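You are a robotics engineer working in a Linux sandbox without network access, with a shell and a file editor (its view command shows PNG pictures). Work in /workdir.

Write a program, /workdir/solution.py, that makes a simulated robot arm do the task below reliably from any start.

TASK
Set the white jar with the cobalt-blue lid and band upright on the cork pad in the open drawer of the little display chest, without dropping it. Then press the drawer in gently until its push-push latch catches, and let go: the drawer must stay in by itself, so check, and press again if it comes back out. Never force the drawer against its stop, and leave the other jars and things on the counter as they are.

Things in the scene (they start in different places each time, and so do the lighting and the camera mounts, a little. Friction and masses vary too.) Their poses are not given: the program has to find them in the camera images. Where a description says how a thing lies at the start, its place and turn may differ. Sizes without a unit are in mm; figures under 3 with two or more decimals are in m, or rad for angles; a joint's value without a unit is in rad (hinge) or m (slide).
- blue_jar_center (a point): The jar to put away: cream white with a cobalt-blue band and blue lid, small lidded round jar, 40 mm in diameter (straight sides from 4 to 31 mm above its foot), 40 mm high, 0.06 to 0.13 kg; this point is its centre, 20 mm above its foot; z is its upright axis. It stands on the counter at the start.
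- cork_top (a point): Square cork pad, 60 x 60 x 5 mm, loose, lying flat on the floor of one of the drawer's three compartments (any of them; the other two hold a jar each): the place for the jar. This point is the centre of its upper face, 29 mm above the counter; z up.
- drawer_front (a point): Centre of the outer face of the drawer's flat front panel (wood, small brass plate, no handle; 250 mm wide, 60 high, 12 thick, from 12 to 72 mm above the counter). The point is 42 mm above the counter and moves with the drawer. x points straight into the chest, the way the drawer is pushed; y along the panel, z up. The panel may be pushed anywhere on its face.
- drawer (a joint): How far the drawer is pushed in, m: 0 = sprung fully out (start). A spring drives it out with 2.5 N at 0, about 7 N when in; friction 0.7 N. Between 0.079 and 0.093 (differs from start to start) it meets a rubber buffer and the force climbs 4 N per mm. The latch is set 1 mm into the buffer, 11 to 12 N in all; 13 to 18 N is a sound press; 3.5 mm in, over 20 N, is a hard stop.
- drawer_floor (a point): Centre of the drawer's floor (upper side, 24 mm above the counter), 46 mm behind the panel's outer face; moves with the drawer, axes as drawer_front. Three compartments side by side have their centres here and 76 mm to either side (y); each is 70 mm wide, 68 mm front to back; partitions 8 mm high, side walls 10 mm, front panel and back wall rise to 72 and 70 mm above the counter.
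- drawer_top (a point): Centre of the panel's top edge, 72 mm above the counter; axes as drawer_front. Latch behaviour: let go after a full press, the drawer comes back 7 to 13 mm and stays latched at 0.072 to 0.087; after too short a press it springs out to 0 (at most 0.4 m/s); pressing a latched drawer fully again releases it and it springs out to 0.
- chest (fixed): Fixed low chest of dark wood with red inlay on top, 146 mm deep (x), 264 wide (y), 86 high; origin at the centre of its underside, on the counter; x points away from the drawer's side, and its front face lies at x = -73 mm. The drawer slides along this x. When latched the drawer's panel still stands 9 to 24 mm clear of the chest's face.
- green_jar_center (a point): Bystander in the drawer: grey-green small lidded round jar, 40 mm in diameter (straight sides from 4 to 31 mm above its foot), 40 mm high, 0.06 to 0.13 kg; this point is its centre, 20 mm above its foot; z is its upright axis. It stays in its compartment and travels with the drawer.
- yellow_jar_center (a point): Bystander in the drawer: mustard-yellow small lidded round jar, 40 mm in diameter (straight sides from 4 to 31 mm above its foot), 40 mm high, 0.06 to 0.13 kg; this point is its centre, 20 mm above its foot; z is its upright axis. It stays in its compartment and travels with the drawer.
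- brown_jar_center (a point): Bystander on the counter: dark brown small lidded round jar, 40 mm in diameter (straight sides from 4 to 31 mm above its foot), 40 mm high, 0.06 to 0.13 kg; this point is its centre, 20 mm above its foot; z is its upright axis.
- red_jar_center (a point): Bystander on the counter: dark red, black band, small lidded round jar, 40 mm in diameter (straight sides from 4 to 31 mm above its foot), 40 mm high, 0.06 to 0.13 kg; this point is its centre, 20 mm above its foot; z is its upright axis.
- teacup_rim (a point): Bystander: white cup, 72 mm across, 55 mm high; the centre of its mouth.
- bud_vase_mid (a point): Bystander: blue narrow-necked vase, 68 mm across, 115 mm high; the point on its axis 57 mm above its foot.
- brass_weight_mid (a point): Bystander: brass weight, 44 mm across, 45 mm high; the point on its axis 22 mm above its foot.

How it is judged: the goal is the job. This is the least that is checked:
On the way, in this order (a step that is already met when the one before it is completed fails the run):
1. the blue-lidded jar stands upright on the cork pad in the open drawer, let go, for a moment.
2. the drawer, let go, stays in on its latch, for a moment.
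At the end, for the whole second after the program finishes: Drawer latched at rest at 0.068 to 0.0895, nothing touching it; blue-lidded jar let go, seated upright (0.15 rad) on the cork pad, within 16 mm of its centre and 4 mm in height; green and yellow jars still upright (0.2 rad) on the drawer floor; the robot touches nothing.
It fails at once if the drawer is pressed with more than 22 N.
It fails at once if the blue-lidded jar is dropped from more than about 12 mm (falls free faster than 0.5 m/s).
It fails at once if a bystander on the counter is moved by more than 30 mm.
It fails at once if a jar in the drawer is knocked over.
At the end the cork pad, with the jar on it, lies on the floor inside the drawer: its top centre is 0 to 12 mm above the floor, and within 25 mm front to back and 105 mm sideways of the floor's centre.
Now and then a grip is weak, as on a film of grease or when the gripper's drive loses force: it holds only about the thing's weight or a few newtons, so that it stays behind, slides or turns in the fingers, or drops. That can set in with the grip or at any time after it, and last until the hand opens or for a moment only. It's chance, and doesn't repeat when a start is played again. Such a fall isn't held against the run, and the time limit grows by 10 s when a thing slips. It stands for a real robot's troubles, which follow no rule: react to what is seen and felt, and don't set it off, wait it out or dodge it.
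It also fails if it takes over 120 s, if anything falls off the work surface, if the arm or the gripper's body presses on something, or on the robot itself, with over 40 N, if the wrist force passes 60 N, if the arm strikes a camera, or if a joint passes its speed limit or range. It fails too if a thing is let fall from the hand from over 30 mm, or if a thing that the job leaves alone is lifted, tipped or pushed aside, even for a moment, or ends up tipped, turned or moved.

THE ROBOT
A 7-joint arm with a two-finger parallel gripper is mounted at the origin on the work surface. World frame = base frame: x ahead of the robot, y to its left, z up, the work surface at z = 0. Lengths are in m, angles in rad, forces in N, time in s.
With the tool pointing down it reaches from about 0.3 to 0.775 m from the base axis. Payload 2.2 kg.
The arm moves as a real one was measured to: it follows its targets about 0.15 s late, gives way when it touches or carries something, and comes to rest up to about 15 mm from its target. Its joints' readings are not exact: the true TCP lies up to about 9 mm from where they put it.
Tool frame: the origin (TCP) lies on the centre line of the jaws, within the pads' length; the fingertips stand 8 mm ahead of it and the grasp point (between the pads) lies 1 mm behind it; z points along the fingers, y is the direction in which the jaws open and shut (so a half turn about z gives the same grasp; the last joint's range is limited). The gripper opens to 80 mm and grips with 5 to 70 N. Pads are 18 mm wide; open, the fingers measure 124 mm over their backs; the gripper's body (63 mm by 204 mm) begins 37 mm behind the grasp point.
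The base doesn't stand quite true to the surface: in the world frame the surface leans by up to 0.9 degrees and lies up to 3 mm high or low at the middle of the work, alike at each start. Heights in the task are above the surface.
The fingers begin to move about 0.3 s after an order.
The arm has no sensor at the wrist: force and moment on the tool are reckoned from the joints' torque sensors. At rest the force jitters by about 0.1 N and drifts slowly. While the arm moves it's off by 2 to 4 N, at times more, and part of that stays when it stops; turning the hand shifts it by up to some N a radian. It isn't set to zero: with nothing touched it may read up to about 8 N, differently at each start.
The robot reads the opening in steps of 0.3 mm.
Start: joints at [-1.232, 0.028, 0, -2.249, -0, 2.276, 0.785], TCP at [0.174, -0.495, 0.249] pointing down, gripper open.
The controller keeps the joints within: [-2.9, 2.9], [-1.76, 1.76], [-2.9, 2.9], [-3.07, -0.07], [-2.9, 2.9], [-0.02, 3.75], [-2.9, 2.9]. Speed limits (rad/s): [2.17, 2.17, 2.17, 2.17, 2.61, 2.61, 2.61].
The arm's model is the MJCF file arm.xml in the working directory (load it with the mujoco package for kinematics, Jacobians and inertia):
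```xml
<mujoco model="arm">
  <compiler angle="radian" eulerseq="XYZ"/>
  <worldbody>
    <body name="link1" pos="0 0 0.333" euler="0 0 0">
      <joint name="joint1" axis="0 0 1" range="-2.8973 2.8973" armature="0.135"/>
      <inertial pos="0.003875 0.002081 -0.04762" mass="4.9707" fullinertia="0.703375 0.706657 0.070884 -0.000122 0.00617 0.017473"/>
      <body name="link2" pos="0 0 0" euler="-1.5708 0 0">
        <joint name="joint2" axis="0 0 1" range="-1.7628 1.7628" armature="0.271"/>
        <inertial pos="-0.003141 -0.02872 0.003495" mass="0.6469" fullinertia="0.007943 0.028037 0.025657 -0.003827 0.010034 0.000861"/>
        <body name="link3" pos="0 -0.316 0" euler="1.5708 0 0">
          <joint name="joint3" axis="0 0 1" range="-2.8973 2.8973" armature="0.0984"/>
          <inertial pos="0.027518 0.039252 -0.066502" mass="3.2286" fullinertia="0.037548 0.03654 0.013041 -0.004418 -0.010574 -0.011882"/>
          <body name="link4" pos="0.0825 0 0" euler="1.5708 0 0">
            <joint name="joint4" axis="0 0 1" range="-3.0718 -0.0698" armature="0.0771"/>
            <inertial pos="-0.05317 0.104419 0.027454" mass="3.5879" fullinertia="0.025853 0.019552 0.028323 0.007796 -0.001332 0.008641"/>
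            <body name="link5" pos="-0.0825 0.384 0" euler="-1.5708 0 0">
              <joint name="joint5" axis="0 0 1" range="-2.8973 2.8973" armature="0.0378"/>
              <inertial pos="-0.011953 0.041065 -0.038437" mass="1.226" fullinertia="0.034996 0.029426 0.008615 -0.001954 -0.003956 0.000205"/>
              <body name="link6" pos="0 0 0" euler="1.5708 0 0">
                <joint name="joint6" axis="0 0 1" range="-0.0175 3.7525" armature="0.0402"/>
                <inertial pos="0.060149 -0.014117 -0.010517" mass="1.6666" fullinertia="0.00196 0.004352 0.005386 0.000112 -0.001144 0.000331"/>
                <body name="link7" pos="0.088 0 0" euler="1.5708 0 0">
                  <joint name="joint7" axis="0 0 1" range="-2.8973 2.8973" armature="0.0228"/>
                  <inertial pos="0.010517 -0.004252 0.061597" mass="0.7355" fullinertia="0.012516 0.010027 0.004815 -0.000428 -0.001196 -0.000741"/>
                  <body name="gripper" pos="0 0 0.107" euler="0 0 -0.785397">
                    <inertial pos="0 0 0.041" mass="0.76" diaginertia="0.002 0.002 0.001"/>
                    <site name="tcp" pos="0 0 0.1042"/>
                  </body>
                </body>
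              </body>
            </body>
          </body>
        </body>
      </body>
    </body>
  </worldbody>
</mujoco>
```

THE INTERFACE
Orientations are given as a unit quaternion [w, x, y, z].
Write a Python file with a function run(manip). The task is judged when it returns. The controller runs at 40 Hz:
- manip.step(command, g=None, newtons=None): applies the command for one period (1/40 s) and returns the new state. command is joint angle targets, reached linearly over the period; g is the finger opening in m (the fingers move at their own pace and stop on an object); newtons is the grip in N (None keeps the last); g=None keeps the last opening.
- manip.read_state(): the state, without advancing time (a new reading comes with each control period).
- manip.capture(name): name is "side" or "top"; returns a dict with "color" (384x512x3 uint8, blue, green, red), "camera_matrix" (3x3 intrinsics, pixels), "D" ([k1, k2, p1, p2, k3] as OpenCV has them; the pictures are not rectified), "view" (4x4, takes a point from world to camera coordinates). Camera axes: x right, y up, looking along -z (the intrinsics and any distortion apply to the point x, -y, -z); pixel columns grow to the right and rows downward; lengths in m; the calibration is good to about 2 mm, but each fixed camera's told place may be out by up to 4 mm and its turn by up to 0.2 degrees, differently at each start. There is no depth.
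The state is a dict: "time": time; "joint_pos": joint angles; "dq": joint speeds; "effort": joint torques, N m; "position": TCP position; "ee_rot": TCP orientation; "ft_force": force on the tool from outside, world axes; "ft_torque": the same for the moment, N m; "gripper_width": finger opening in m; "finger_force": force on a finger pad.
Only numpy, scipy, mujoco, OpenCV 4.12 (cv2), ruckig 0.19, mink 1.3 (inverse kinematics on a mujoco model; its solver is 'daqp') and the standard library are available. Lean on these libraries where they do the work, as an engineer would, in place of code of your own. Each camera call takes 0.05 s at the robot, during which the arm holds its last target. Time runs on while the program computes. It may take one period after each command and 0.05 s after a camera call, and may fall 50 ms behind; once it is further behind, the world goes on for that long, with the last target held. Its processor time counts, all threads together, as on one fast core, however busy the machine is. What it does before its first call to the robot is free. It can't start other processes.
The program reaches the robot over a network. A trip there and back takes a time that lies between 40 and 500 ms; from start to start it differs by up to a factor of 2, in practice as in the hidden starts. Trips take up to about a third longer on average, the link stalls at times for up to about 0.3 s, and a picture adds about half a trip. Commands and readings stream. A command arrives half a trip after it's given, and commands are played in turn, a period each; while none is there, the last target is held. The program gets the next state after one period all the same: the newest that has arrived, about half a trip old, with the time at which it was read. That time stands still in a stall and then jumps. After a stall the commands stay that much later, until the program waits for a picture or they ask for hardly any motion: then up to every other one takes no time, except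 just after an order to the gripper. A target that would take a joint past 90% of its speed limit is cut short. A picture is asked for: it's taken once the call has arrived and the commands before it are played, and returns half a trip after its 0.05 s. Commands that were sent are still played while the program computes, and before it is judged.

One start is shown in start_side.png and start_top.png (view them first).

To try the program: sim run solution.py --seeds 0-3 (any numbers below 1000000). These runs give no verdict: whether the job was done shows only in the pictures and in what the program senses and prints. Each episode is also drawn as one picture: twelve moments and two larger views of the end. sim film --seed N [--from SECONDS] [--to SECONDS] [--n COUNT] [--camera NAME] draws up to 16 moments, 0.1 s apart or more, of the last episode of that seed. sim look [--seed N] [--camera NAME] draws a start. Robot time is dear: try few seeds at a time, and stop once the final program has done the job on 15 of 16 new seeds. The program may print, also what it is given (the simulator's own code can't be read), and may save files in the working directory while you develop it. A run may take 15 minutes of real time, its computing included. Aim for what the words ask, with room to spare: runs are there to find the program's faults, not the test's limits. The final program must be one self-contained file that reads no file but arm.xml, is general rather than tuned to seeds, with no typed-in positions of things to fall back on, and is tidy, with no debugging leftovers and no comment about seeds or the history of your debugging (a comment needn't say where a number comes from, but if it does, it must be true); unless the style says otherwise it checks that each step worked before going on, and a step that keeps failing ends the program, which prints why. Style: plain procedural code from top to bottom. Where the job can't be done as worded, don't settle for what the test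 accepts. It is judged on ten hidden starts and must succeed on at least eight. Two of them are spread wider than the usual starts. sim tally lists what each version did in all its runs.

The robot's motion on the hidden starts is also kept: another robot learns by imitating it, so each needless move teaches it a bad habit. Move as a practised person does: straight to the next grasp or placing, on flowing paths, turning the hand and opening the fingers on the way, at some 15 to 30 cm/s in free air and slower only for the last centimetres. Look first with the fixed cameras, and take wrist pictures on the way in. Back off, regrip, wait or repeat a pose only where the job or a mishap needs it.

View /workdir/start_side.png

View /workdir/start_top.png

```bash
cd /workdir; ls -la; sim --help; sim run --help; sim look --help; nproc; python -V; pip list 2>/dev/null
```

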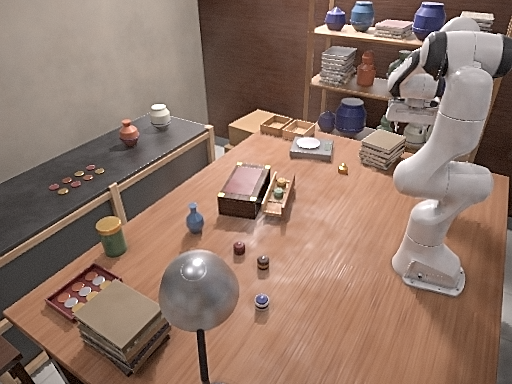

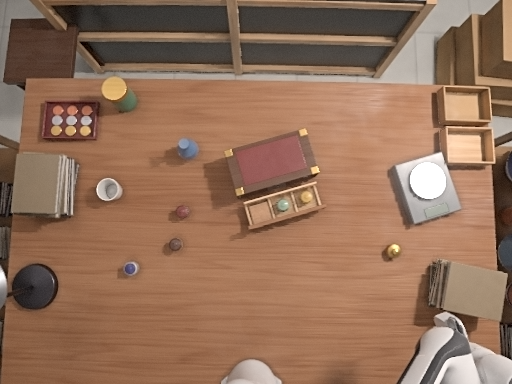

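```text
total 592
drwxr-xr-x  3 agent agent   4096 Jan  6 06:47 .
drwxr-xr-x 23 root  root    4096 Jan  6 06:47 ..
-rw-r--r--  1 agent agent   2543 Jan  1  1970 arm.xml
drwxr-xr-x  2 agent agent   4096 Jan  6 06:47 pics
-rw-r--r--  1 agent agent 322984 Jan  1  1970 start_side.png
-rw-r--r--  1 agent agent 262543 Jan  1  1970 start_top.png
usage: sim [-h] {run,look,film,tally} ...

positional arguments:
  {run,look,film,tally}

options:
  -h, --help            show this help message and exit
usage: sim run [-h] [--seeds SEEDS] [--film] program

positional arguments:
  program

options:
  -h, --help     show this help message and exit
  --seeds SEEDS
  --film
usage: sim look [-h] [--seed SEED] [--camera CAMERA]

options:
  -h, --help       show this help message and exit
  --seed SEED
  --camera CAMERA
4
Python 3.13.15
```

```bash
cd /workdir; mkdir -p data; sim look --seed 1; sim look --seed 2 --camera top; ls pics; cat > grab.py <<'E'
import numpy as np, pickle, time
def run(manip):
    s=manip.read_state()
    d={n:manip.capture(n) for n in ("top","side")}
    d['s']=s
    import os
    k=len(os.listdir('data'))
    pickle.dump(d,open('data/%03d_%d.pkl'%(k,time.time()*1000%1e6),'wb'))
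    print(k,s)
    for n in ("top","side"): print(n,{a:b for a,b in d[n].items() if a!='color'})
E
sim run grab.py --seeds 0; ls data
```

```text
picture: /workdir/pics/look_1.png
picture: /workdir/pics/look_2.png
look_1.png
look_2.png
seed 0: ran (3.03 s)
  peaks (forces smoothed over 0.04 s; joint_speed as a share of its limit): {'wrist_N': 0.05, 'joint_speed': 0.0}
  printed:
    0 {'time': 0.0, 'joint_pos': array([-1.23210559e+00,  3.07909066e-02,  1.10851382e-04, -2.24809250e+00,
           -6.07425145e-07,  2.27634702e+00,  7.85410773e-01]), 'dq': array([-0.00258761, -0.00096722, -0.0023584 , -0.00067978,  0.00075476,
            0.00399249,  0.00063393]), 'effort': array([ -1.40140279, -31.35699649,  -1.34381027,  22.95109156,
             0.2463189 ,   2.9060802 ,   0.03483316]), 'position': array([ 0.17448733, -0.49515471,  0.24780881]), 'ee_rot': array([-7.33925655e-04,  8.16193067e-01, -5.77777871e-01, -1.03425016e-03]), 'ft_force': array([ 2.00289377,  1.71333894, -2.73357132]), 'ft_torque': array([ 0.26967103, -0.20557008,  0.06777321]), 'finger_force': 0.0, 'gripper_width': 0.080618}
    top {'camera_matrix': array([[379.56867805,   0.        , 255.04114186],
           [  0.        , 379.56867805, 193.5532337 ],
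           [  0.        ,   0.        ,   1.        ]]), 'D': array([-0.05064799,  0.        ,  0.        ,  0.        ,  0.        ]), 'view': array([[-0.00590497, -0.99996959, -0.00509505, -0.02405793],
           [ 0.99010331, -0.00656099,  0.14018699, -0.58919424],
           [-0.14021615, -0.00421682,  0.99011194, -1.12824311],
           [ 0.        ,  0.        ,  0.        ,  1.        ]])}
    side {'camera_matrix': array([[365.30274842,   0.        , 261.70150319],
           [  0.        , 365.30274842, 191.17359752],
           [  0.        ,   0.        ,   1.        ]]), 'D': array([-0.05295805,  0.        ,  0.        ,  0.        ,  0.        ]), 'view': array([[-0.84170328, -0.53980132,  0.0122527 ,  0.4783935 ],
           [ 0.31852619, -0.47809351,  0.81851552, -0.25461403],
           [-0.43597782,  0.69285   ,  0.57435373, -1.16343127],
           [ 0.        ,  0.        ,  0.        ,  1.        ]])}
1 run
000_298680.pkl
```

```bash
cd /workdir; sed -i '/print/d' grab.py; for s in $(seq 1 15); do sim run grab.py --seeds $s | head -1; done; ls data pics
cat > lib.py <<'E'
import pickle,glob,numpy as np,cv2
def load(k): return pickle.load(open(glob.glob('/workdir/data/%03d_*'%k)[0],'rb'))
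E
python -c "
from lib import *
for n in ('top','side'):
  for j in range(2):
    im=[load(k)[n]['color'] for k in range(j*8,j*8+8)]
    cv2.imwrite(f'pics/m_{n}{j}.png',np.vstack([np.hstack(im[:4]),np.hstack(im[4:])]))
for k in range(16):
  d=load(k); print(k,[np.round(np.linalg.inv(d[n]['view'])[:3,3],3) for n in ('top','side')], d['top']['camera_matrix'][0,0])
"
```

View /workdir/pics/m_top0.png

View /workdir/pics/m_top1.png

View /workdir/pics/m_side0.png

```text
seed 1: ran (2.47 s, 0.07 s of it while the program computed)
seed 2: ran (3.0 s)
seed 3: ran (3.08 s)
seed 4: ran (2.53 s)
seed 5: ran (2.83 s)
seed 6: ran (2.37 s)
seed 7: ran (3.23 s, 0.07 s of it while the program computed)
seed 8: ran (3.09 s)
seed 9: ran (2.48 s)
seed 10: ran (2.68 s, 0.12 s of it while the program computed)
seed 11: ran (2.43 s)
seed 12: ran (2.5 s)
seed 13: ran (3.09 s, 0.14 s of it while the program computed)
seed 14: ran (3.01 s)
seed 15: ran (2.8 s, 0.1 s of it while the program computed)
data:
000_298680.pkl
001_319723.pkl
002_326993.pkl
003_353582.pkl
004_393511.pkl
005_415337.pkl
006_428653.pkl
007_445596.pkl
008_460535.pkl
009_472728.pkl
010_487248.pkl
011_496665.pkl
012_505392.pkl
013_529928.pkl
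014_548562.pkl
015_572922.pkl

pics:
look_1.png
look_2.png
0 [array([ 0.425, -0.033,  1.2  ]), array([-0.023,  0.943,  0.871])] 379.5686780518632
1 [array([ 0.41 , -0.023,  1.222]), array([-0.024,  0.957,  0.885])] 379.5686780518632
2 [array([ 0.42 , -0.005,  1.225]), array([-0.028,  0.96 ,  0.906])] 379.5686780518632
3 [array([ 0.433, -0.022,  1.227]), array([-0.044,  0.965,  0.871])] 379.5686780518632
4 [array([ 0.411, -0.036,  1.226]), array([-0.008,  0.93 ,  0.899])] 379.5686780518632
5 [array([ 0.419, -0.01 ,  1.214]), array([-0.04 ,  0.954,  0.889])] 379.5686780518632
6 [array([ 0.447, -0.037,  1.214]), array([-0.022,  0.941,  0.882])] 379.5686780518632
7 [array([ 0.407, -0.031,  1.206]), array([-0.041,  0.937,  0.89 ])] 379.5686780518632
8 [array([ 0.441, -0.013,  1.217]), array([-0.008,  0.945,  0.908])] 379.5686780518632
9 [array([ 0.418, -0.024,  1.226]), array([-0.01 ,  0.958,  0.894])] 379.5686780518632
10 [array([ 0.446, -0.031,  1.232]), array([-0.006,  0.959,  0.909])] 379.5686780518632
11 [array([ 0.417, -0.031,  1.232]), array([-0.017,  0.94 ,  0.911])] 379.5686780518632
12 [array([ 0.43 , -0.016,  1.215]), array([-0.04 ,  0.96 ,  0.902])] 379.5686780518632
13 [array([ 0.443, -0.026,  1.227]), array([-0.037,  0.949,  0.899])] 379.5686780518632
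14 [array([ 0.44 , -0.025,  1.219]), array([-0.032,  0.939,  0.888])] 379.5686780518632
15 [array([ 0.415, -0.018,  1.226]), array([-0.028,  0.953,  0.901])] 379.5686780518632
```

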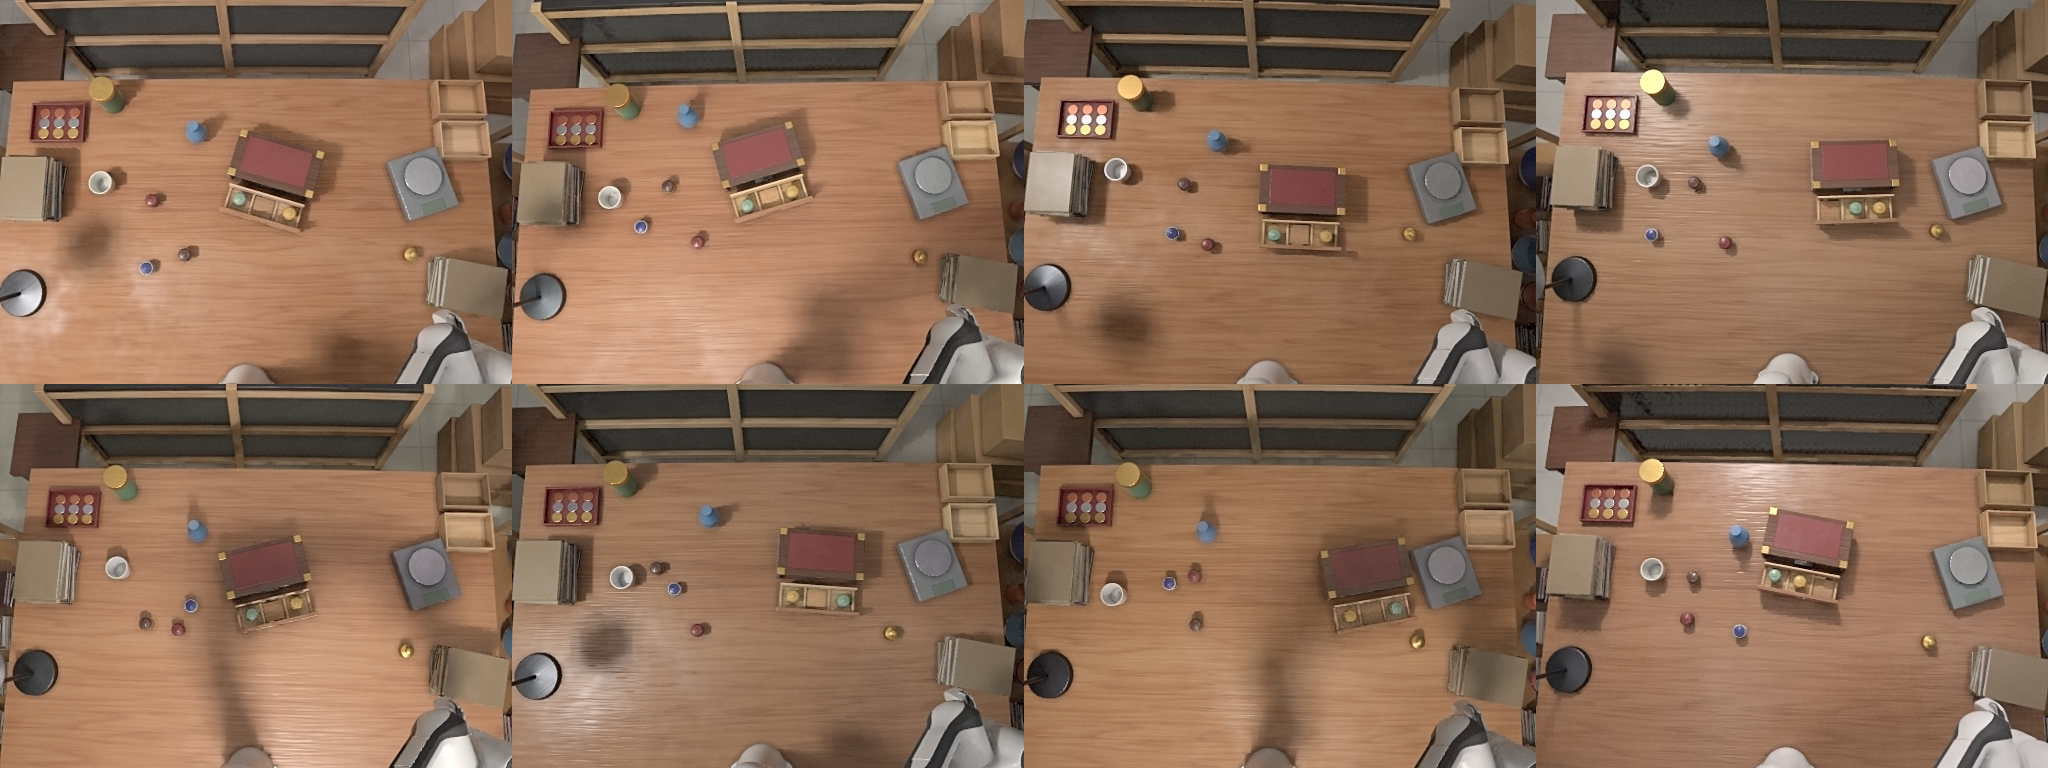

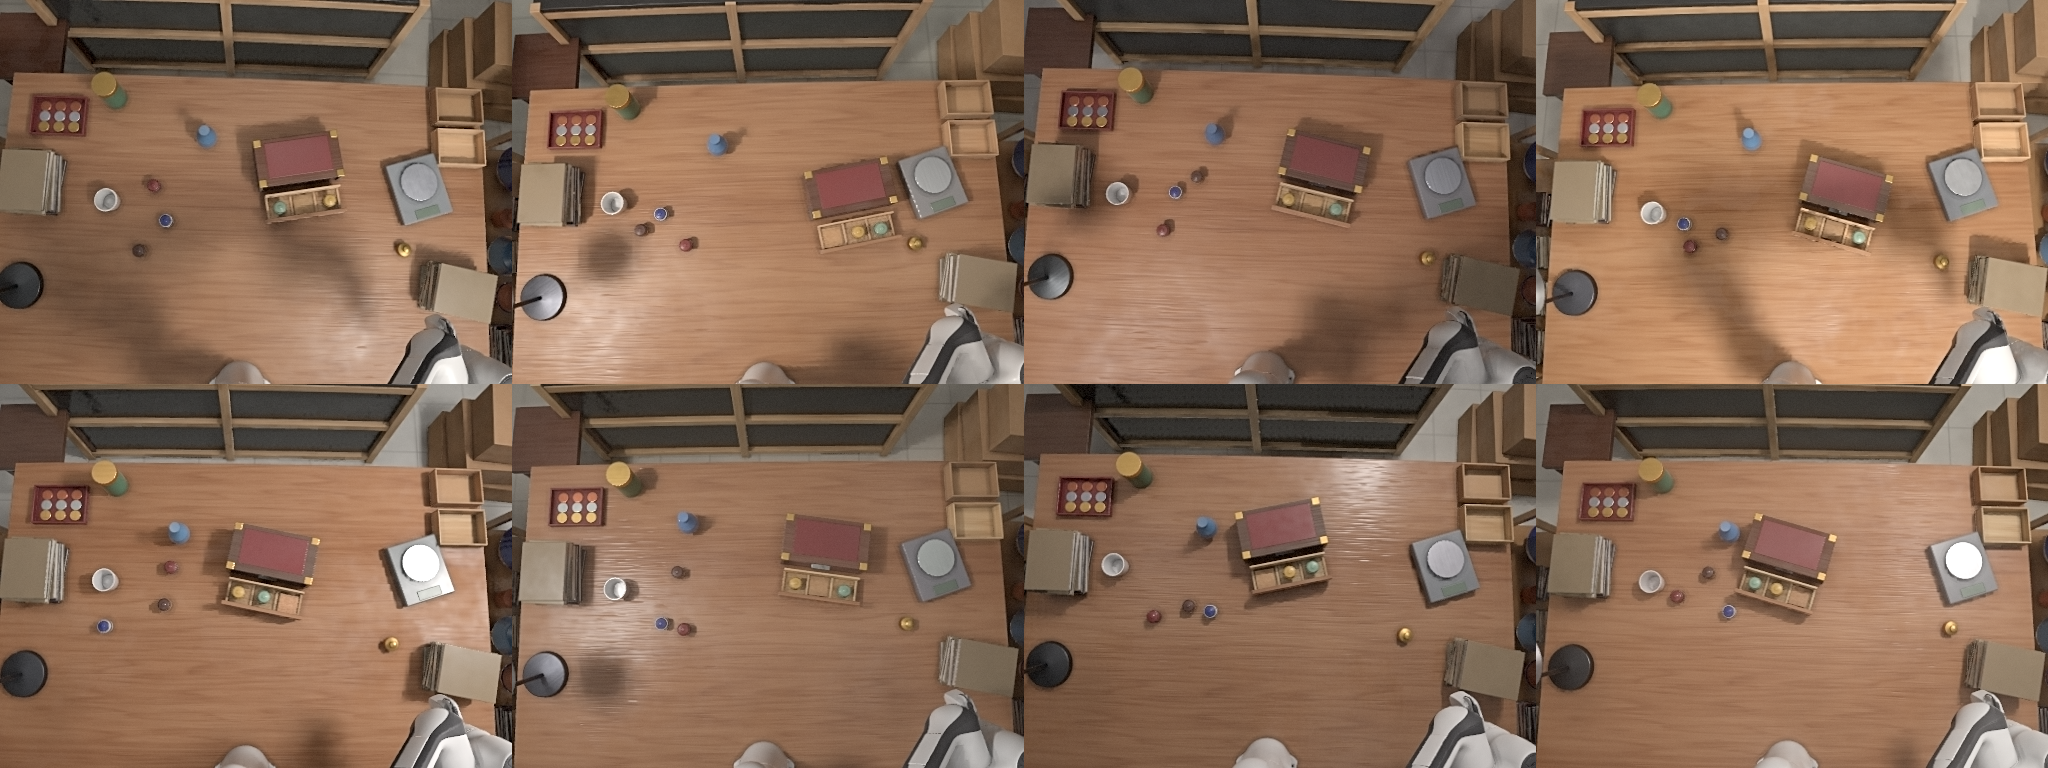

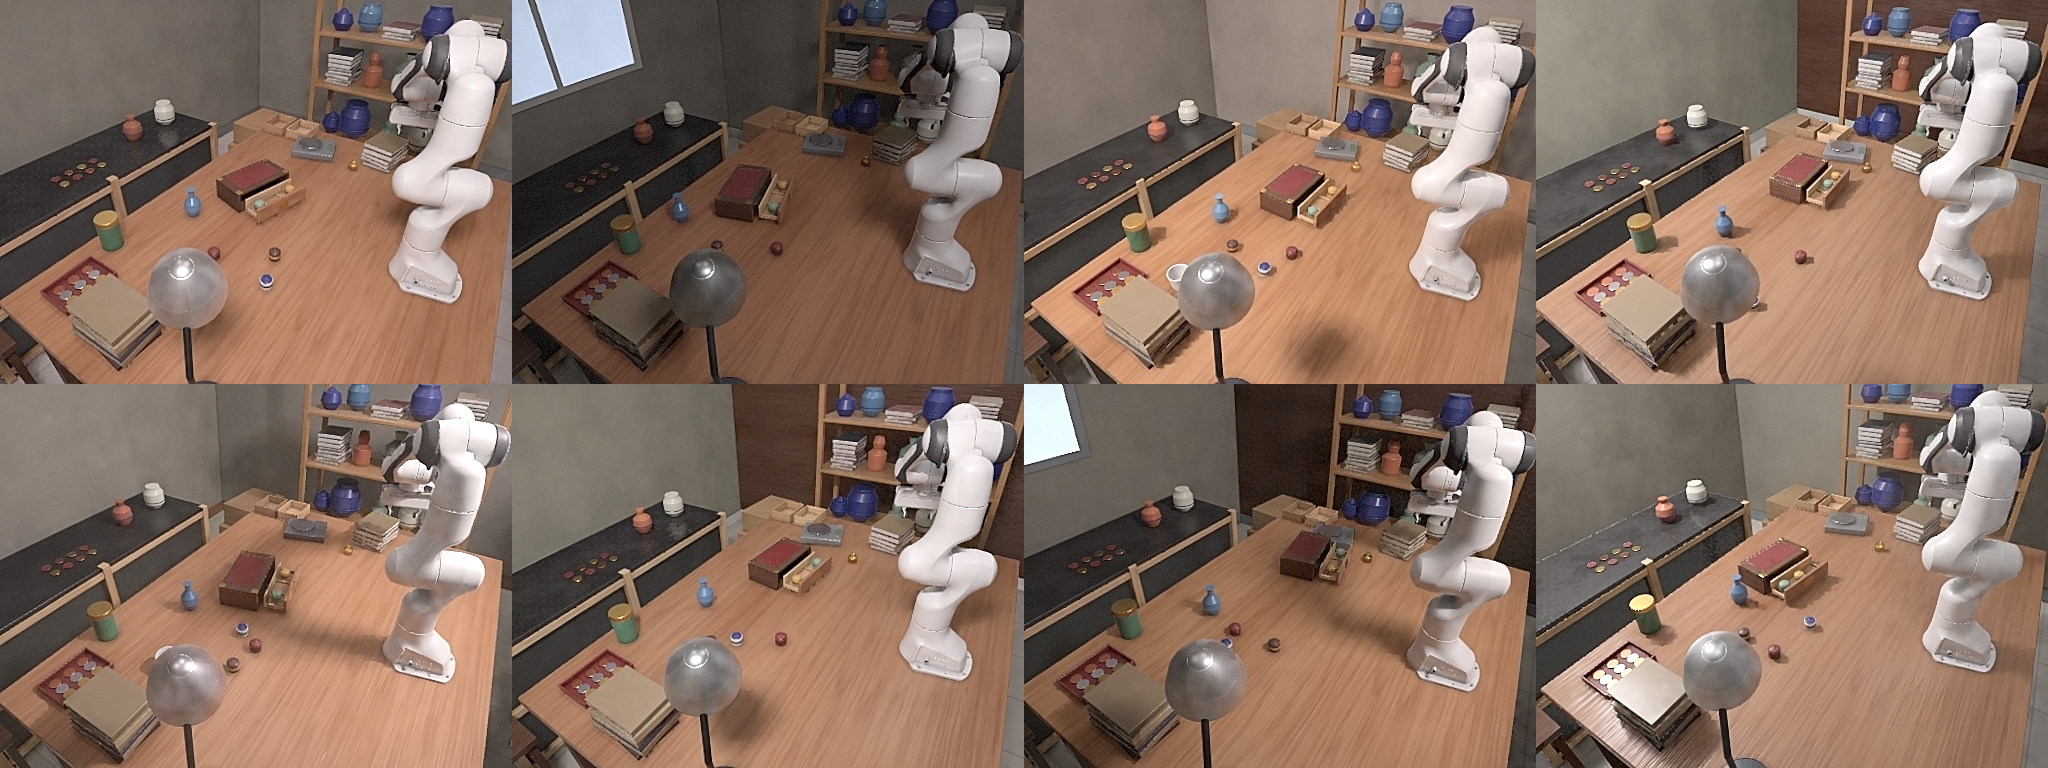

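```bash
cd /workdir; cat >> lib.py <<'E'
def proj(c,P):
    P=np.asarray(P,float); V=c['view']; q=P@V[:3,:3].T+V[:3,3]
    x=q[...,0]/-q[...,2]; y=q[...,1]/q[...,2]; r=1+c['D'][0]*(x*x+y*y); K=c['camera_matrix']
    return np.stack([K[0,0]*x*r+K[0,2],K[1,1]*y*r+K[1,2]],-1)
def ortho(c,cx,cy,z,w,h,res,yaw=0):
    a,b=np.meshgrid(-(np.arange(h)-h/2)*res,-(np.arange(w)-w/2)*res,indexing='ij')
    C,S=np.cos(yaw),np.sin(yaw)
    uv=proj(c,np.stack([cx+C*a-S*b,cy+S*a+C*b,0*a+z],-1)).astype('f4')
    return cv2.remap(c['color'],uv[...,0],uv[...,1],cv2.INTER_CUBIC)
E
python -c "
from lib import *
cs={0:(272,178),1:(250,172),3:(318,182),6:(342,198),7:(268,170),9:(338,204)}
js={0:(146,267),1:(129,226),3:(115,234),6:(145,199),7:(203,247),9:(148,213)}
t=[cv2.resize(load(k)['top']['color'][v-56:v+56,u-56:u+56],None,fx=6,fy=6,interpolation=cv2.INTER_CUBIC) for k,(u,v) in cs.items()]
j=[cv2.resize(load(k)['top']['color'][v-14:v+14,u-14:u+14],None,fx=12,fy=12,interpolation=cv2.INTER_NEAREST) for k,(u,v) in js.items()]
cv2.imwrite('pics/z.png',np.vstack([np.hstack(t[:3]),np.hstack(t[3:]),np.hstack(j)]))
"
```

View /workdir/pics/z.png

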